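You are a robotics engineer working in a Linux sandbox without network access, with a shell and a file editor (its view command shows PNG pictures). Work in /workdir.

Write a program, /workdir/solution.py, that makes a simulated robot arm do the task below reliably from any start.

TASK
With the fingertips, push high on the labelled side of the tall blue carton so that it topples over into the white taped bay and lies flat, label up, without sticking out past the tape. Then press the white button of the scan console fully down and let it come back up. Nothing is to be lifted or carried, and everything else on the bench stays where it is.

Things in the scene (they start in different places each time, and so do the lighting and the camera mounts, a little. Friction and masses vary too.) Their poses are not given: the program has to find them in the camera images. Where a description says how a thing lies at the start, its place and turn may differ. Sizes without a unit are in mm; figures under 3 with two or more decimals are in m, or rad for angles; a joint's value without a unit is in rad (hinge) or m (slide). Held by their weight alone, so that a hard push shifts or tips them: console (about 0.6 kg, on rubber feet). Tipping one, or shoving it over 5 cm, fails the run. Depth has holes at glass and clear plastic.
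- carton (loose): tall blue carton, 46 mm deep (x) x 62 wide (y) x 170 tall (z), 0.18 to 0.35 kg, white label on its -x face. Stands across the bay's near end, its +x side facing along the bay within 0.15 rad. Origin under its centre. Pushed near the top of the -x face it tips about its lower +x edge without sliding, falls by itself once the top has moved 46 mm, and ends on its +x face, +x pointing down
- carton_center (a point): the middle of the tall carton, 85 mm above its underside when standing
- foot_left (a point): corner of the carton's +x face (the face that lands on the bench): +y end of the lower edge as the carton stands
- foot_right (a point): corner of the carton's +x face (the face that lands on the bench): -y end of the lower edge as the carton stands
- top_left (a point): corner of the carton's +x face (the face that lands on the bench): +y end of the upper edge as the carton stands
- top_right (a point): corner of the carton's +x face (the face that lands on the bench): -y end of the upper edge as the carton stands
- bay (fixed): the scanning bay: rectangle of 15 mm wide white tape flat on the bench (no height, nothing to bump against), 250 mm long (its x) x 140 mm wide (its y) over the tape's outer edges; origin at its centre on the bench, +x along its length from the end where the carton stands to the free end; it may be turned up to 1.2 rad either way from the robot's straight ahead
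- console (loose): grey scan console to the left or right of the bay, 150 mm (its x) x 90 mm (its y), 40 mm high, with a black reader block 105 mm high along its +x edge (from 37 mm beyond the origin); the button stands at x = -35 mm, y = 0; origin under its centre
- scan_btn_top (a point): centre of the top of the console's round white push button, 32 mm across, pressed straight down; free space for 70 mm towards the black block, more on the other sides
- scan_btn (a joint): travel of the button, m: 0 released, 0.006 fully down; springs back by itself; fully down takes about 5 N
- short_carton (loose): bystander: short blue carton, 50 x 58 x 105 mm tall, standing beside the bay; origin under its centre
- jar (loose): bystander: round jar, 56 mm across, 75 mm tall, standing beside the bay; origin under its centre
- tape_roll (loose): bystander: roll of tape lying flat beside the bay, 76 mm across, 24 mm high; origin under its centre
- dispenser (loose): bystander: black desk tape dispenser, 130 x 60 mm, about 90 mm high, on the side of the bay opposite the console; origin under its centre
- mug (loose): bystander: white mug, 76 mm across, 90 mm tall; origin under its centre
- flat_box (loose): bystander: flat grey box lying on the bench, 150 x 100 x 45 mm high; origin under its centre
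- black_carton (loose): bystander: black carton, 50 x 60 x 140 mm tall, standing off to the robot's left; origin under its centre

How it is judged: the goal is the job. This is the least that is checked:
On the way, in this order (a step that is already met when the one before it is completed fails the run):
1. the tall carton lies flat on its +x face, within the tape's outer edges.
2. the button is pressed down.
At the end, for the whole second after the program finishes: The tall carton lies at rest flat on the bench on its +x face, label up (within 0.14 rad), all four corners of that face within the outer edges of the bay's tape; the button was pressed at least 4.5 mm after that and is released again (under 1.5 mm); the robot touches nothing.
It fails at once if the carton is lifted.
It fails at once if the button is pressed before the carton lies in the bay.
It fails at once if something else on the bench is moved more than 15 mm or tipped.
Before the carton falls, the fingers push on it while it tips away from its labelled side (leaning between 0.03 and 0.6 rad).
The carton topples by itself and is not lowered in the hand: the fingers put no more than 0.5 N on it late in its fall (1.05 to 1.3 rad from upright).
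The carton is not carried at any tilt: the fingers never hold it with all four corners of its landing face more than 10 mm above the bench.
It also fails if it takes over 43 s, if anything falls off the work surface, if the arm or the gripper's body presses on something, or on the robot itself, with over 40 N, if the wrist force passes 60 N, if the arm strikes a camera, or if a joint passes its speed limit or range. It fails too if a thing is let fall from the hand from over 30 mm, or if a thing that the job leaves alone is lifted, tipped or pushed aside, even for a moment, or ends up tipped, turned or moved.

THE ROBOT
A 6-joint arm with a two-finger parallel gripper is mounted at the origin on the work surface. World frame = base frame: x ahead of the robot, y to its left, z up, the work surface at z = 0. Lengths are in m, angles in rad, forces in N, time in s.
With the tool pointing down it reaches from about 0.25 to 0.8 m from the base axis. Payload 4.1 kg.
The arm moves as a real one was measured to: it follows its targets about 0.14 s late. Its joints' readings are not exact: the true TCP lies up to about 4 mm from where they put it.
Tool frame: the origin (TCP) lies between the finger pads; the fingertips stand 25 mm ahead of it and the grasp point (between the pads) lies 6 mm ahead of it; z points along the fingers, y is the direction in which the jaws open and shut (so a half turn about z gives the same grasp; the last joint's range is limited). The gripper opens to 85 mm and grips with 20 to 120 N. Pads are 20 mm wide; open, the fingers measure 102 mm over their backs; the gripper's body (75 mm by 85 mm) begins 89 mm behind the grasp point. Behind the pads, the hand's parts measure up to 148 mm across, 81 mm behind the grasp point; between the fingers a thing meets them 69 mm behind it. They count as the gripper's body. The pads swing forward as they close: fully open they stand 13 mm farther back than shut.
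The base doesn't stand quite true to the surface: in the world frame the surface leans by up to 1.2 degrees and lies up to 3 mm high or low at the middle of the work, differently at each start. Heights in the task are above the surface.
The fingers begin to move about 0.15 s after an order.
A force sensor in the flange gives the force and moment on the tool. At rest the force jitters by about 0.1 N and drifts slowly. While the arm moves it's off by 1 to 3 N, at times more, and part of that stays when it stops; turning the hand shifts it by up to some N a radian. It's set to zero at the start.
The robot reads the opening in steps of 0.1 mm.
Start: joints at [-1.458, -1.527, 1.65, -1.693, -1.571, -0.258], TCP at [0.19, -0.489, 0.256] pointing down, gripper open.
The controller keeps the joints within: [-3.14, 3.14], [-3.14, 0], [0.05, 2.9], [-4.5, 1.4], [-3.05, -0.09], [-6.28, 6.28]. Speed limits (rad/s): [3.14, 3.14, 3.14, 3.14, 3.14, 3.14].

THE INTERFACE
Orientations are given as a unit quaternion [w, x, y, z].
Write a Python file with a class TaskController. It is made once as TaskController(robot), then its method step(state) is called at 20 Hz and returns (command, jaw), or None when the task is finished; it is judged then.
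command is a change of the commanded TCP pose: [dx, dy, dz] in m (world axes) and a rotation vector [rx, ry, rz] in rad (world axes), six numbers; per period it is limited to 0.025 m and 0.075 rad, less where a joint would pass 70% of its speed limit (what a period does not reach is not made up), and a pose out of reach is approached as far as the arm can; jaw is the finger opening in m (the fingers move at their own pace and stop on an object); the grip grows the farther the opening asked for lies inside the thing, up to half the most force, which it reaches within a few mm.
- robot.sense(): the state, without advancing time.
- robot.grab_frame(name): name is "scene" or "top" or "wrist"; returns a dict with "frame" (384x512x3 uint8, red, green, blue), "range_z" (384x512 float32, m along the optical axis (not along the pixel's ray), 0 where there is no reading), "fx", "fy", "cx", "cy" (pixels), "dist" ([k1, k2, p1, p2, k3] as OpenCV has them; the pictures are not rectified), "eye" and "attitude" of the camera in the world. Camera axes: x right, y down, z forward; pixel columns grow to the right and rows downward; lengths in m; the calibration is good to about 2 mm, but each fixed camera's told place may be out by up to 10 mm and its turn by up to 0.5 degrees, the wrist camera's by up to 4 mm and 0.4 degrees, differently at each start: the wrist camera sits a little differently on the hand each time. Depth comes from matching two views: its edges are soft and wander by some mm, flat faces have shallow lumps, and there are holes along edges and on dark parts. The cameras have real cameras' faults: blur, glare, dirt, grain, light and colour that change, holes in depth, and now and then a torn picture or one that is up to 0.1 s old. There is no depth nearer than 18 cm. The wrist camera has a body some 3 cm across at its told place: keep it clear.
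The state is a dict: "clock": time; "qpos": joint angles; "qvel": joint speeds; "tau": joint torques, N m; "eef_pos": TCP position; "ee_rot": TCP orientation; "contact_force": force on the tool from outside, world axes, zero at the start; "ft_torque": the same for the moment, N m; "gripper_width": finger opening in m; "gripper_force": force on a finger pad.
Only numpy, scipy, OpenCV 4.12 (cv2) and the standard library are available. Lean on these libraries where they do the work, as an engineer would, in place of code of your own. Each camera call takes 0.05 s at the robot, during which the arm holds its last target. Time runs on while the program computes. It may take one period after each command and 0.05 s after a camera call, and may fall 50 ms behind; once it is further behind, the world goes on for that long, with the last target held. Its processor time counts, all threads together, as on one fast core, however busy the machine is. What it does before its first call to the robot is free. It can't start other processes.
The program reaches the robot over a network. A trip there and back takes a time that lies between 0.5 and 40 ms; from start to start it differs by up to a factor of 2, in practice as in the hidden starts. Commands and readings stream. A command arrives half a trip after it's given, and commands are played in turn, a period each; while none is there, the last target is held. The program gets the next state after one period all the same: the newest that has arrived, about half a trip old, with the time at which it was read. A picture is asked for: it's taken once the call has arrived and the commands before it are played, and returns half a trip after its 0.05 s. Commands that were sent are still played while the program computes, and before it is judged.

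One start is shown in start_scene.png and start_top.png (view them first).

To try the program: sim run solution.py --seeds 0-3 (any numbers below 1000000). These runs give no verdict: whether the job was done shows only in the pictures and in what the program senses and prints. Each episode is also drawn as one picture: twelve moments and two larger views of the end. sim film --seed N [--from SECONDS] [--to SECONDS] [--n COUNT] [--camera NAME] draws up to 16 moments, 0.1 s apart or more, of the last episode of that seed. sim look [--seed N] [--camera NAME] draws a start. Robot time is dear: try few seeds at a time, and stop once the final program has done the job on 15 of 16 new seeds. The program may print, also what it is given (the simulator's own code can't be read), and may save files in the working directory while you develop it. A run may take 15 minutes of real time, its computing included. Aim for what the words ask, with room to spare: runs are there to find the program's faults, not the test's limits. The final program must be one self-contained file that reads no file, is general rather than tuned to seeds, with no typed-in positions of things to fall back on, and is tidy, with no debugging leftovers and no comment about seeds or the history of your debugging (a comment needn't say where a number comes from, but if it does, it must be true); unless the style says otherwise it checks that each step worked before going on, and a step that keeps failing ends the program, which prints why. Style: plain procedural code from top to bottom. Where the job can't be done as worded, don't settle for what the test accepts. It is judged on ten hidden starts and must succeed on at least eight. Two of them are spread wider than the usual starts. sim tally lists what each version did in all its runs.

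View /workdir/start_scene.png

View /workdir/start_top.png

```bash
cd /workdir; ls -la; sim --help; sim run --help; sim look --help; sim film --help; nproc; python3 -c "import matplotlib; print(1)"
```

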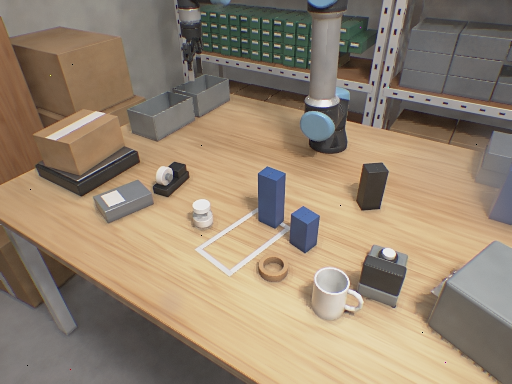

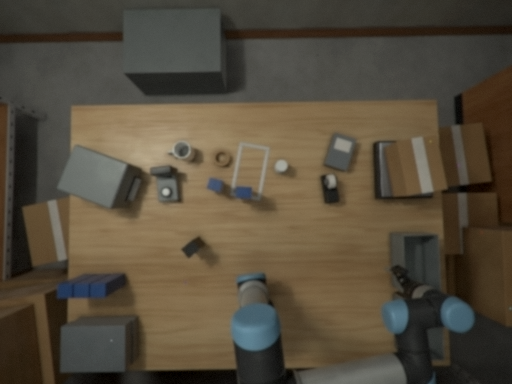

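```text
total 508
drwxr-xr-x  3 agent agent   4096 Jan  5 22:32 .
drwxr-xr-x 23 root  root    4096 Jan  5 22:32 ..
drwxr-xr-x  2 agent agent   4096 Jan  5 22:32 pics
-rw-r--r--  1 agent agent 278650 Jan  1  1970 start_scene.png
-rw-r--r--  1 agent agent 223704 Jan  1  1970 start_top.png
usage: sim [-h] {run,look,film,tally} ...

positional arguments:
  {run,look,film,tally}

options:
  -h, --help            show this help message and exit
usage: sim run [-h] [--seeds SEEDS] [--film] program

positional arguments:
  program

options:
  -h, --help     show this help message and exit
  --seeds SEEDS
  --film
usage: sim look [-h] [--seed SEED] [--camera CAMERA]

options:
  -h, --help       show this help message and exit
  --seed SEED
  --camera CAMERA
usage: sim film [-h] [--seed SEED] [--from START] [--to STOP] [--n N]
                [--camera CAMERA]

options:
  -h, --help       show this help message and exit
  --seed SEED
  --from START
  --to STOP
  --n N
  --camera CAMERA
4
Traceback (most recent call last):
  File "<string>", line 1, in <module>
    import matplotlib; print(1)
    ^^^^^^^^^^^^^^^^^
ModuleNotFoundError: No module named 'matplotlib'
```

```bash
cd /workdir; mkdir -p d; cat > dump.py <<'E'
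import numpy as np, pickle, os, time
class TaskController:
    def __init__(s, robot): s.r=robot
    def step(s, st):
        d={n:[s.r.grab_frame(n) for _ in range(3)] for n in ("scene","top","wrist")}
        d['st']=st
        print(st, s.r.sense()['clock'])
        for n in ("scene","top","wrist"): print(n,{k:v for k,v in d[n][0].items() if k not in('frame','range_z')})
        pickle.dump(d,open('/workdir/d/s_%d.pkl'%time.time_ns(),'wb'))
        return None
E
sim run dump.py --seeds 0-1; ls d pics
```

```text
seed 0: ran (1.96 s)
  peaks (forces smoothed over 0.04 s; joint_speed as a share of its limit): {'wrist_N': 0.02, 'joint_speed': 0.0}
  printed:
    {'clock': 0.0, 'qpos': array([-1.458108, -1.527108,  1.649616, -1.6932  , -1.5708  , -0.25812 ]), 'qvel': array([ 0.00125597, -0.00085109, -0.00210228, -0.00163146, -0.00158703,
           -0.00011886]), 'tau': array([-1.89960289e-01, -2.45622207e+01, -2.29947020e+01, -2.53513557e+00,
            1.67540672e-03,  1.47023545e-03]), 'eef_pos': array([ 0.190228  , -0.48930647,  0.25615494]), 'ee_rot': array([-3.82664944e-05,  8.25339002e-01, -5.64637521e-01, -3.54974442e-05]), 'contact_force': array([0., 0., 0.]), 'ft_torque': array([-3.82165128e-05, -5.37718544e-04,  3.25271539e-04]), 'gripper_force': 0.0, 'gripper_width': 0.08539799999999999} 0.65
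    scene {'fx': 366.37333333333333, 'fy': 366.37333333333333, 'cx': 255.5, 'cy': 191.5, 'dist': array([0., 0., 0., 0., 0.]), 'eye': array([1.22671016, 0.45511445, 0.73510791]), 'attitude': array([-0.22033486,  0.41647125,  0.78974819, -0.39281299])}
    top {'fx': 280.064, 'fy': 280.064, 'cx': 254.54000000000002, 'cy': 192.076, 'dist': array([0., 0., 0., 0., 0.]), 'eye': array([ 0.45767339, -0.02381334,  1.26204202]), 'attitude': array([ 0.02984101, -0.70285897,  0.7103125 , -0.02355703])}
    wrist {'fx': 354.504, 'fy': 354.504, 'cx': 257.46799999999996, 'cy': 194.596, 'dist': array([0.1049, 0.    , 0.    , 0.    , 0.    ]), 'eye': array([ 0.22684154, -0.56421612,  0.41982345]), 'attitude': array([-0.02595231, -0.18264141,  0.97326489,  0.13683583])}
seed 1: ran (1.97 s)
  peaks (forces smoothed over 0.04 s; joint_speed as a share of its limit): {'wrist_N': 0.03, 'joint_speed': 0.0}
  printed:
    {'clock': 0.0, 'qpos': array([-1.458096, -1.527096,  1.649604, -1.693212, -1.5708  , -0.258096]), 'qvel': array([-0.00073675,  0.00030029, -0.00321531,  0.00121556,  0.00182978,
            0.00244999]), 'tau': array([ 4.16656074e-01, -2.49854499e+01, -2.29464026e+01, -2.51687864e+00,
            3.51349501e-02,  3.42287559e-03]), 'eef_pos': array([ 0.19023483, -0.48931263,  0.25615592]), 'ee_rot': array([-3.37262617e-05,  8.25335614e-01, -5.64642473e-01, -3.15748577e-05]), 'contact_force': array([0., 0., 0.]), 'ft_torque': array([0.00623246, 0.00415474, 0.00234846]), 'gripper_force': 0.0, 'gripper_width': 0.08539799999999999} 0.6667
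    scene {'fx': 366.37333333333333, 'fy': 366.37333333333333, 'cx': 255.5, 'cy': 191.5, 'dist': array([0., 0., 0., 0., 0.]), 'eye': array([1.24220967, 0.44376793, 0.67307996]), 'attitude': array([-0.23202954,  0.42526079,  0.77588163, -0.40413272])}
    top {'fx': 280.064, 'fy': 280.064, 'cx': 254.54000000000002, 'cy': 192.076, 'dist': array([0., 0., 0., 0., 0.]), 'eye': array([0.4559575 , 0.00372025, 1.27873211]), 'attitude': array([ 0.02559806, -0.6995091 ,  0.71377702, -0.02353977])}
    wrist {'fx': 354.504, 'fy': 354.504, 'cx': 257.46799999999996, 'cy': 194.596, 'dist': array([0.1049, 0.    , 0.    , 0.    , 0.    ]), 'eye': array([ 0.22684081, -0.56421617,  0.41981744]), 'attitude': array([-0.02595235, -0.1826414 ,  0.9732649 ,  0.1368358 ])}
2 run
d:
s_1799188447699301747.pkl
s_1799188447786006646.pkl

pics:
```

```bash
cd /workdir; sed -i '/print/d' dump.py; sim run dump.py --seeds 2-11 | tail -3; cat > v1.py <<'E'
import pickle,glob,cv2,numpy as np
fs=sorted(glob.glob('d/s_*.pkl'))
D=[pickle.load(open(f,'rb')) for f in fs]
for n in ('scene','top'):
    ims=[d[n][0]['frame'][:,:,::-1] for d in D]
    cv2.imwrite(f'pics/all_{n}.png',np.vstack([np.hstack(ims[i:i+4]) for i in (0,4,8)]))
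d=D[0]
rows=[]
for n in ('scene','top','wrist'):
    f=d[n][0]; z=f['range_z']
    from scipy.spatial.transform import Rotation as R
    v,u=np.mgrid[:384,:512]
    P=np.stack([(u-f['cx'])/f['fx']*z,(v-f['cy'])/f['fy']*z,z],-1)@R.from_quat(np.roll(f['attitude'],-1)).as_matrix().T+f['eye']
    h=cv2.applyColorMap(np.clip((P[...,2]+.03)/.22*255,0,255).astype('u1'),cv2.COLORMAP_TURBO);h[z==0]=0
    h2=cv2.applyColorMap(np.clip((P[...,2]+.03)/.06*255,0,255).astype('u1'),cv2.COLORMAP_TURBO);h2[z==0]=0
    rows.append(np.hstack([f['frame'][:,:,::-1],h,h2]))
cv2.imwrite('pics/dep.png',np.vstack(rows))
E
python3 v1.py; ls pics
```

View /workdir/pics/all_top.png

View /workdir/pics/all_scene.png

View /workdir/pics/dep.png

```text
seed 11: ran (2.0 s)
  peaks (forces smoothed over 0.04 s; joint_speed as a share of its limit): {'wrist_N': 0.02, 'joint_speed': 0.0}
10 run
all_scene.png
all_top.png
dep.png
```

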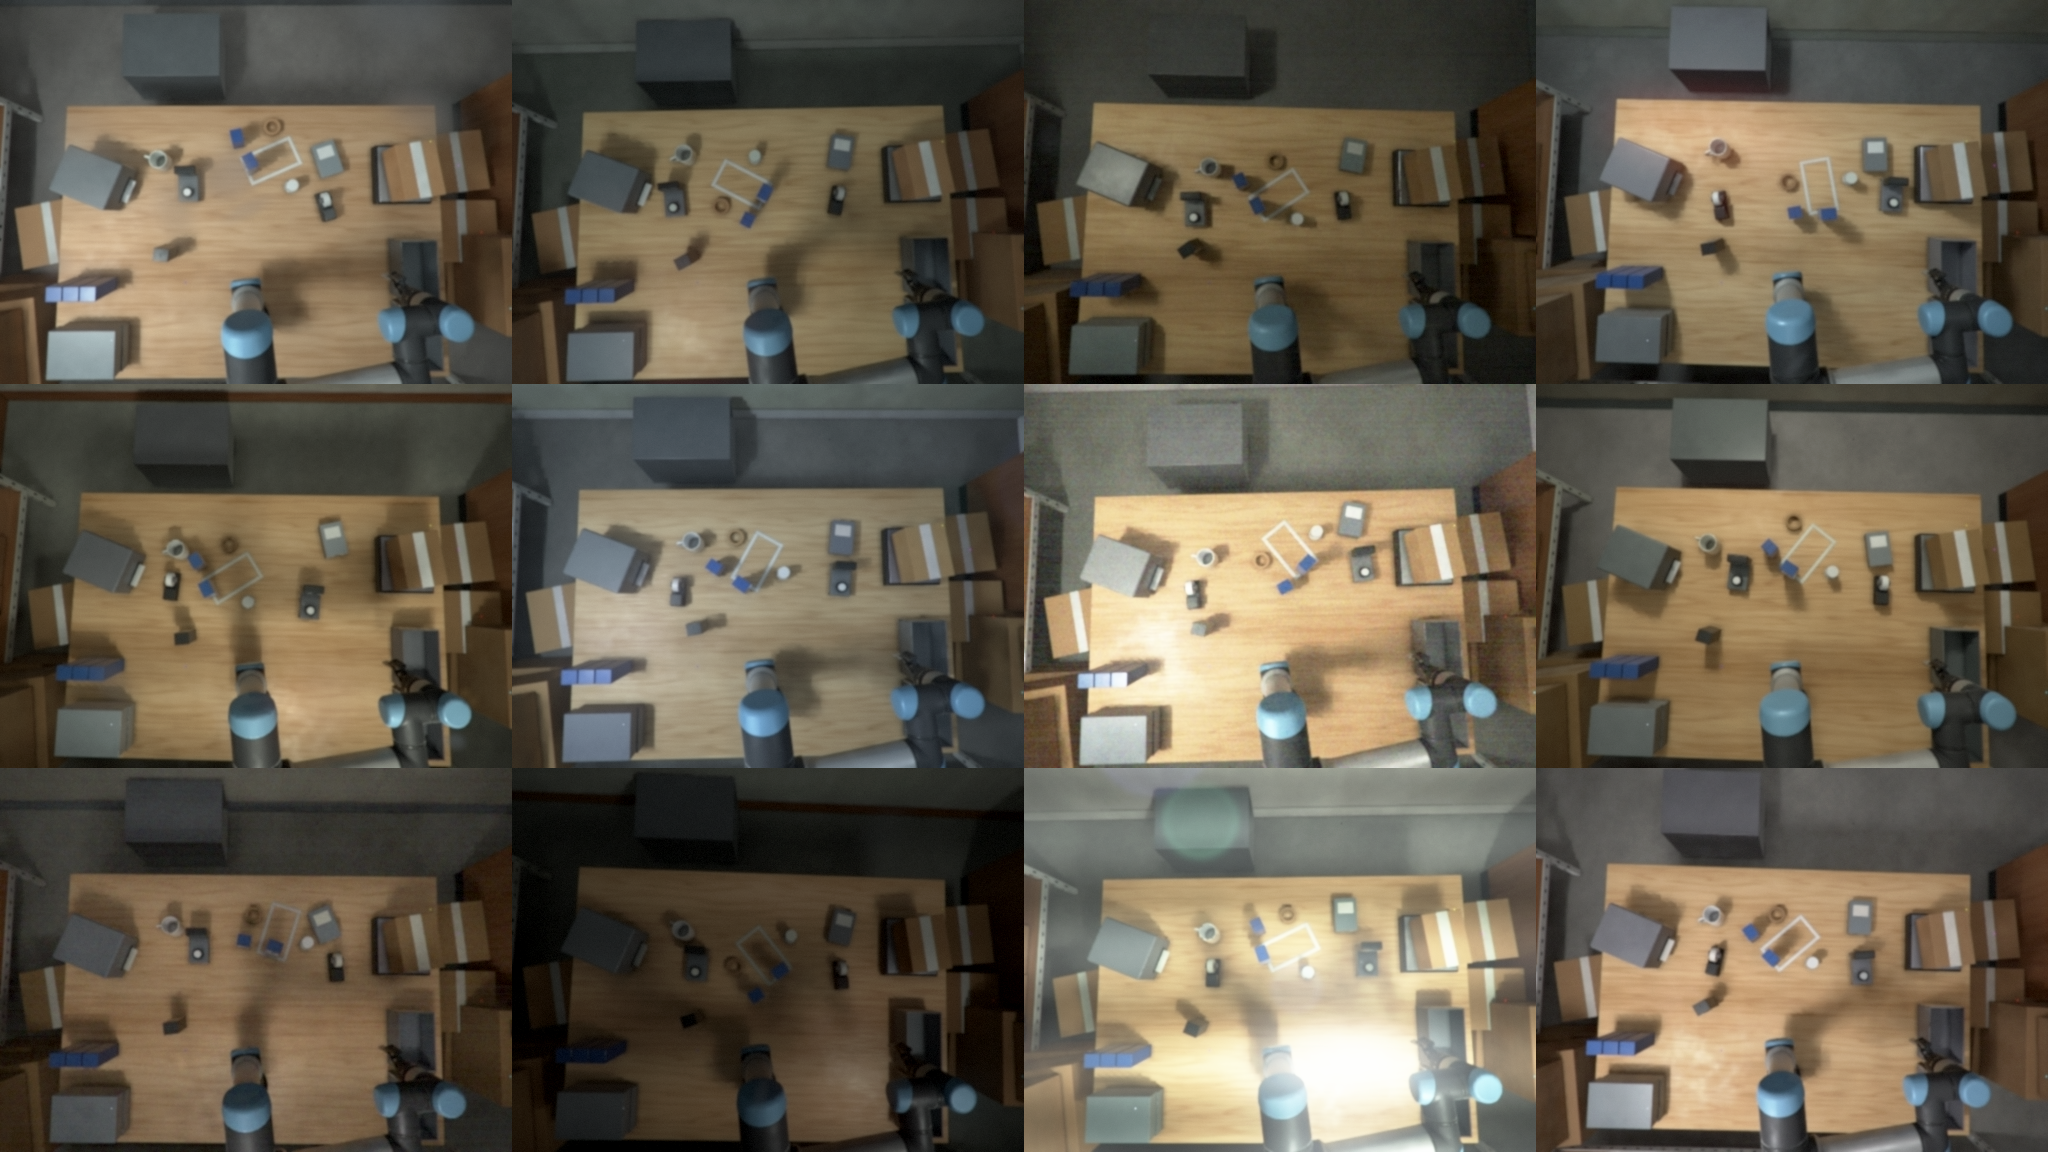

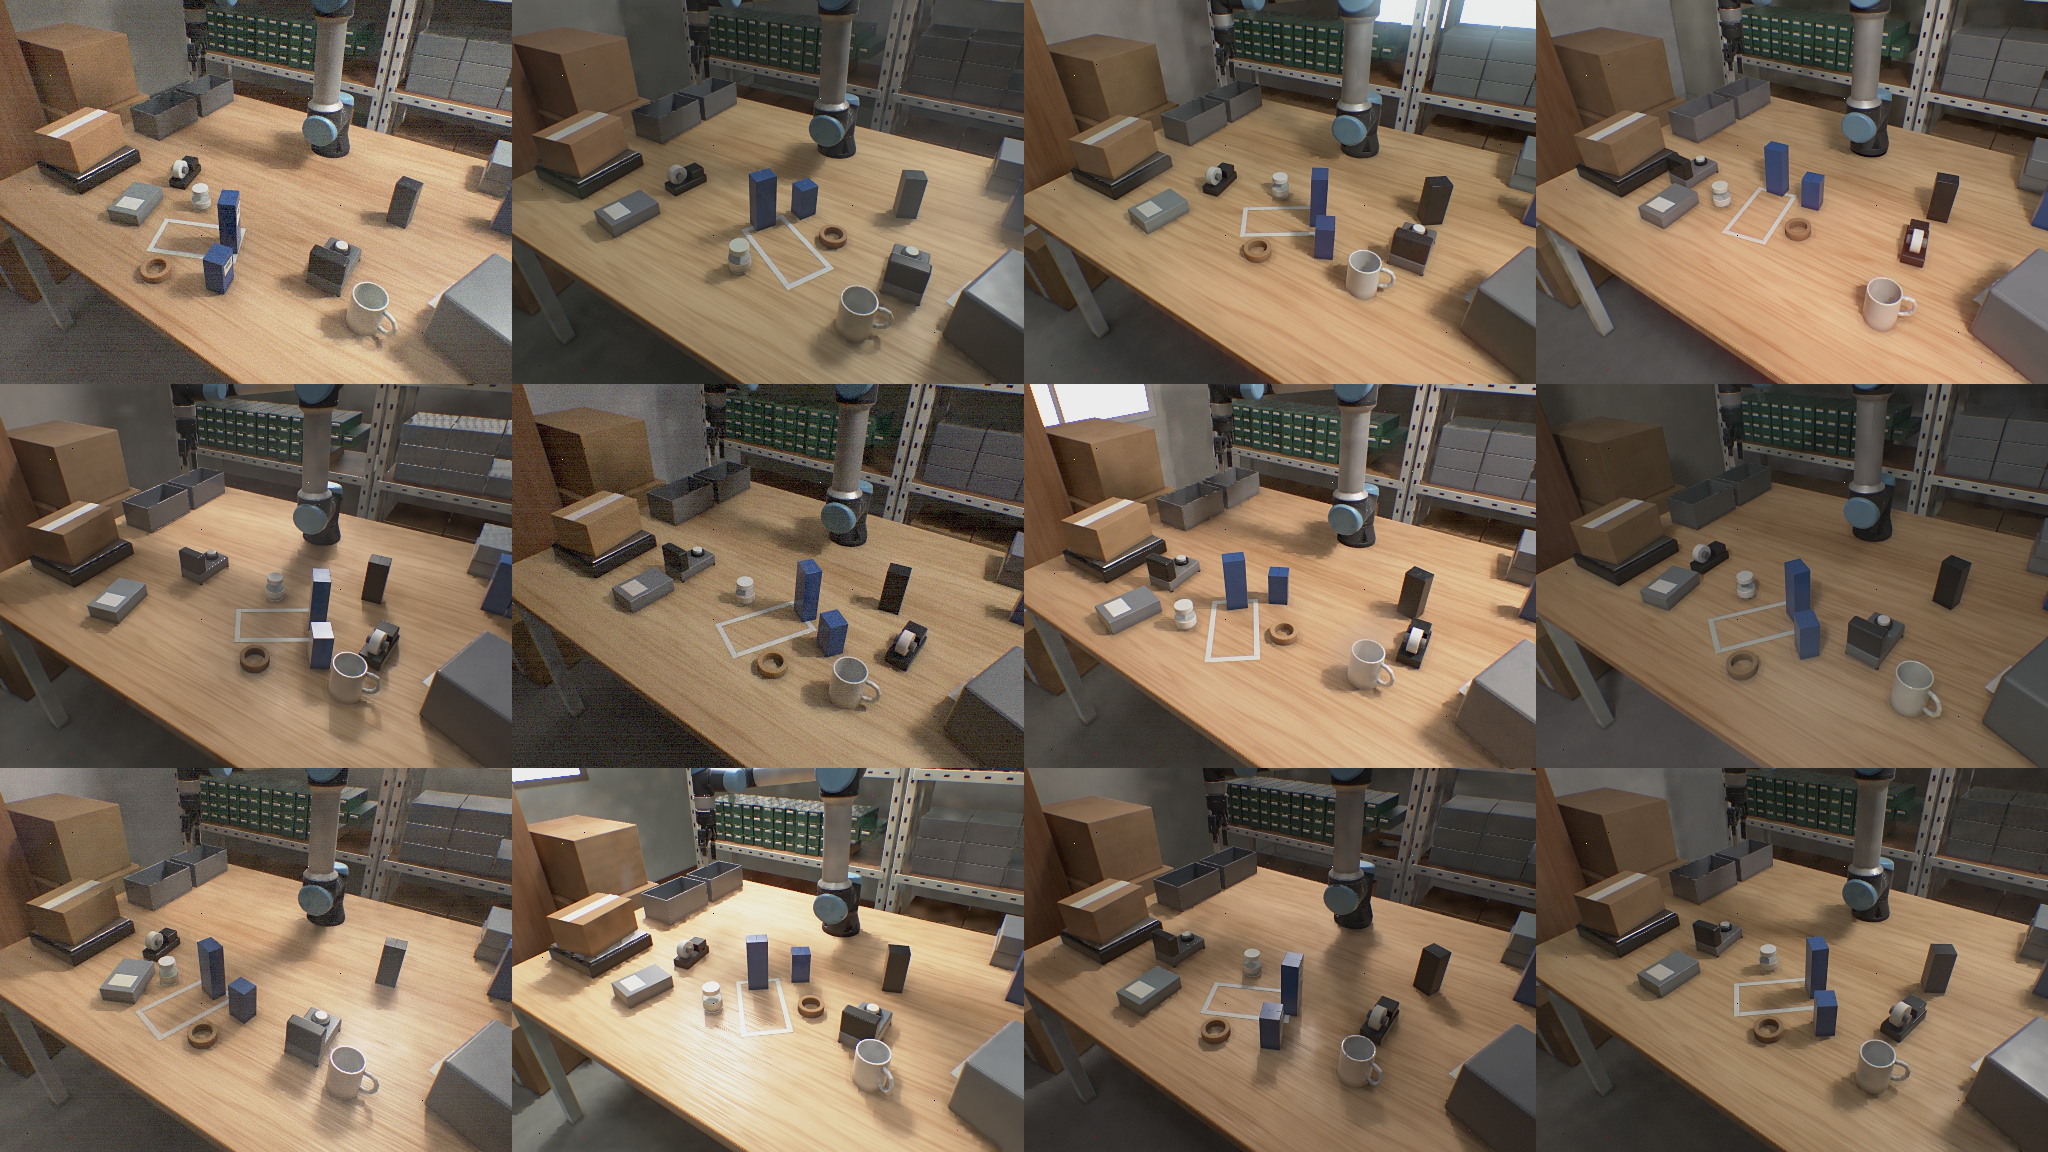

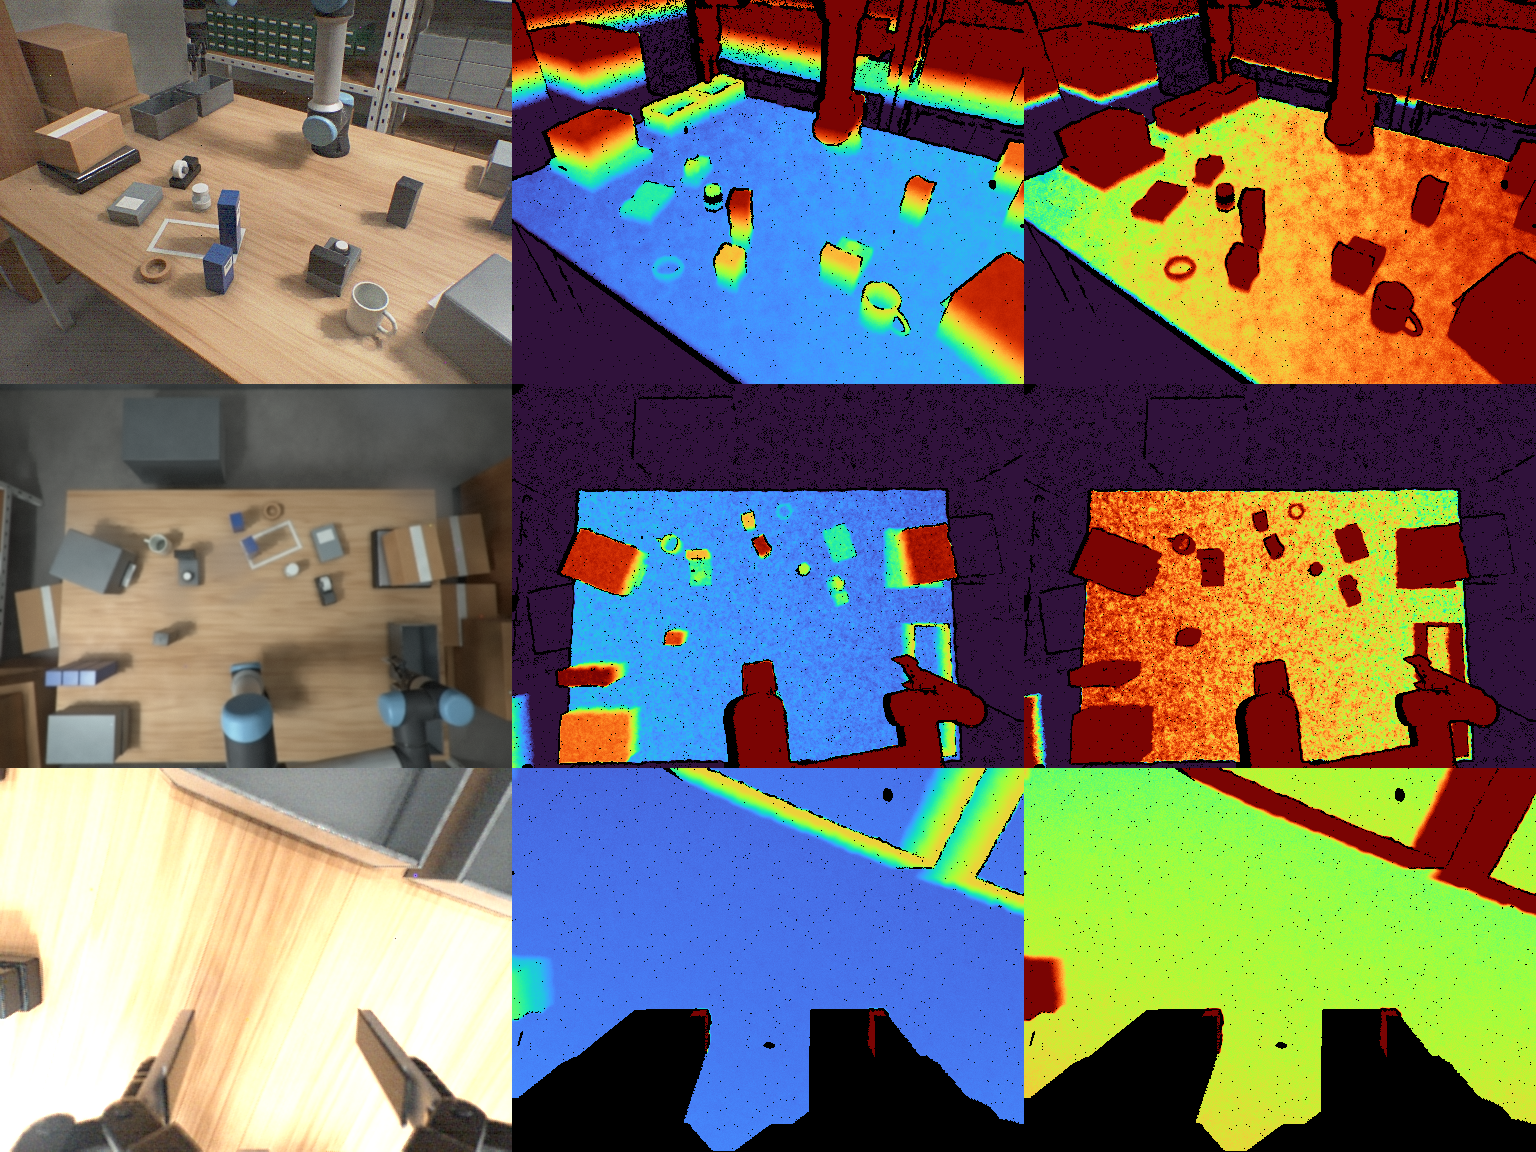

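```bash
cd /workdir; cat > v2.py <<'E'
import pickle,glob,cv2,numpy as np
from scipy.spatial.transform import Rotation as R
D=[pickle.load(open(f,'rb')) for f in sorted(glob.glob('d/s_*.pkl'))]
for n in ('top','scene'):
  ims=[]
  for d in D:
    f=d[n][0]; z=np.ma.median(np.ma.masked_equal([g['range_z'] for g in d[n]],0),0).filled(0)
    v,u=np.mgrid[:384,:512]
    P=np.stack([(u-f['cx'])/f['fx']*z,(v-f['cy'])/f['fy']*z,z],-1)@R.from_quat(np.roll(f['attitude'],-1)).as_matrix().T+f['eye']
    P=P[(z>0)&(P[...,0]>.15)&(P[...,0]<.95)&(abs(P[...,1])<.6)]
    A=np.c_[P[:,:2],np.ones(len(P))];c=np.zeros(3)
    for t in (.04,.015,.008):
        m=abs(P[:,2]-A@c)<t;c=np.linalg.lstsq(A[m],P[m,2],rcond=None)[0]
    h=P[:,2]-A@c; print(n,c.round(4),h[m].std().round(4), np.median(abs(d[n][0]['range_z']-d[n][1]['range_z'])[150:250,200:300]))
    H=np.full((161,241),-1.);np.maximum.at(H,(((.95-P[:,0])/.005).astype(int),((.6-P[:,1])/.005).astype(int)),h)
    im=cv2.applyColorMap(np.clip((H+.02)/.22*255,0,255).astype('u1'),cv2.COLORMAP_TURBO);im[H==-1]=0
    ims.append(cv2.resize(im,None,fx=2.5,fy=2.5,interpolation=0))
  cv2.imwrite(f'pics/h_{n}.png',np.vstack([np.hstack(ims[i:i+3]) for i in (0,3,6,9)]))
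E
python3 v2.py
```

View /workdir/pics/h_top.png

View /workdir/pics/h_scene.png

```text
top [-0.0026  0.0126  0.012 ] 0.003 0.004100919
top [-0.0196  0.0066  0.0016] 0.0031 0.004271686
top [0.0068 0.0153 0.0006] 0.003 0.0043192506
top [ 0.0176  0.0002 -0.0099] 0.0031 0.004242003
top [-0.0153 -0.0029 -0.003 ] 0.0031 0.00440073
top [-0.0015  0.0174 -0.0046] 0.0031 0.0043100715
top [-0.0128 -0.0081  0.0049] 0.0031 0.0043393373
top [ 0.0147  0.0154 -0.0068] 0.003 0.004053712
top [-0.0137 -0.0031  0.0107] 0.003 0.0041445494
top [-0.0074 -0.0017  0.0137] 0.003 0.004219532
top [ 0.0019 -0.0077 -0.0008] 0.0031 0.004760742
top [-0.0158  0.0139  0.0144] 0.0031 0.004312396
scene [-0.0075  0.017   0.0142] 0.0019 0.0030497909
scene [-0.0159  0.0032 -0.0006] 0.0018 0.0030900836
scene [ 0.0031  0.0221 -0.0134] 0.0018 0.0031849742
scene [ 0.0218  0.0029 -0.0156] 0.0018 0.0032645464
scene [-0.017  -0.0028  0.0185] 0.0019 0.0033256412
scene [-0.0048  0.0135  0.0067] 0.0018 0.003097266
scene [-0.0117 -0.0007  0.0026] 0.0019 0.00331676
scene [ 0.0039  0.0185 -0.0006] 0.0018 0.0029669404
scene [-0.0114  0.0044  0.0096] 0.0019 0.0031012893
scene [-0.0024 -0.008  -0.002 ] 0.0018 0.0035058856
scene [ 0.0031 -0.0087 -0.0025] 0.0019 0.003126353
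scene [-0.01    0.0108  0.0047] 0.0018 0.0030304193
```

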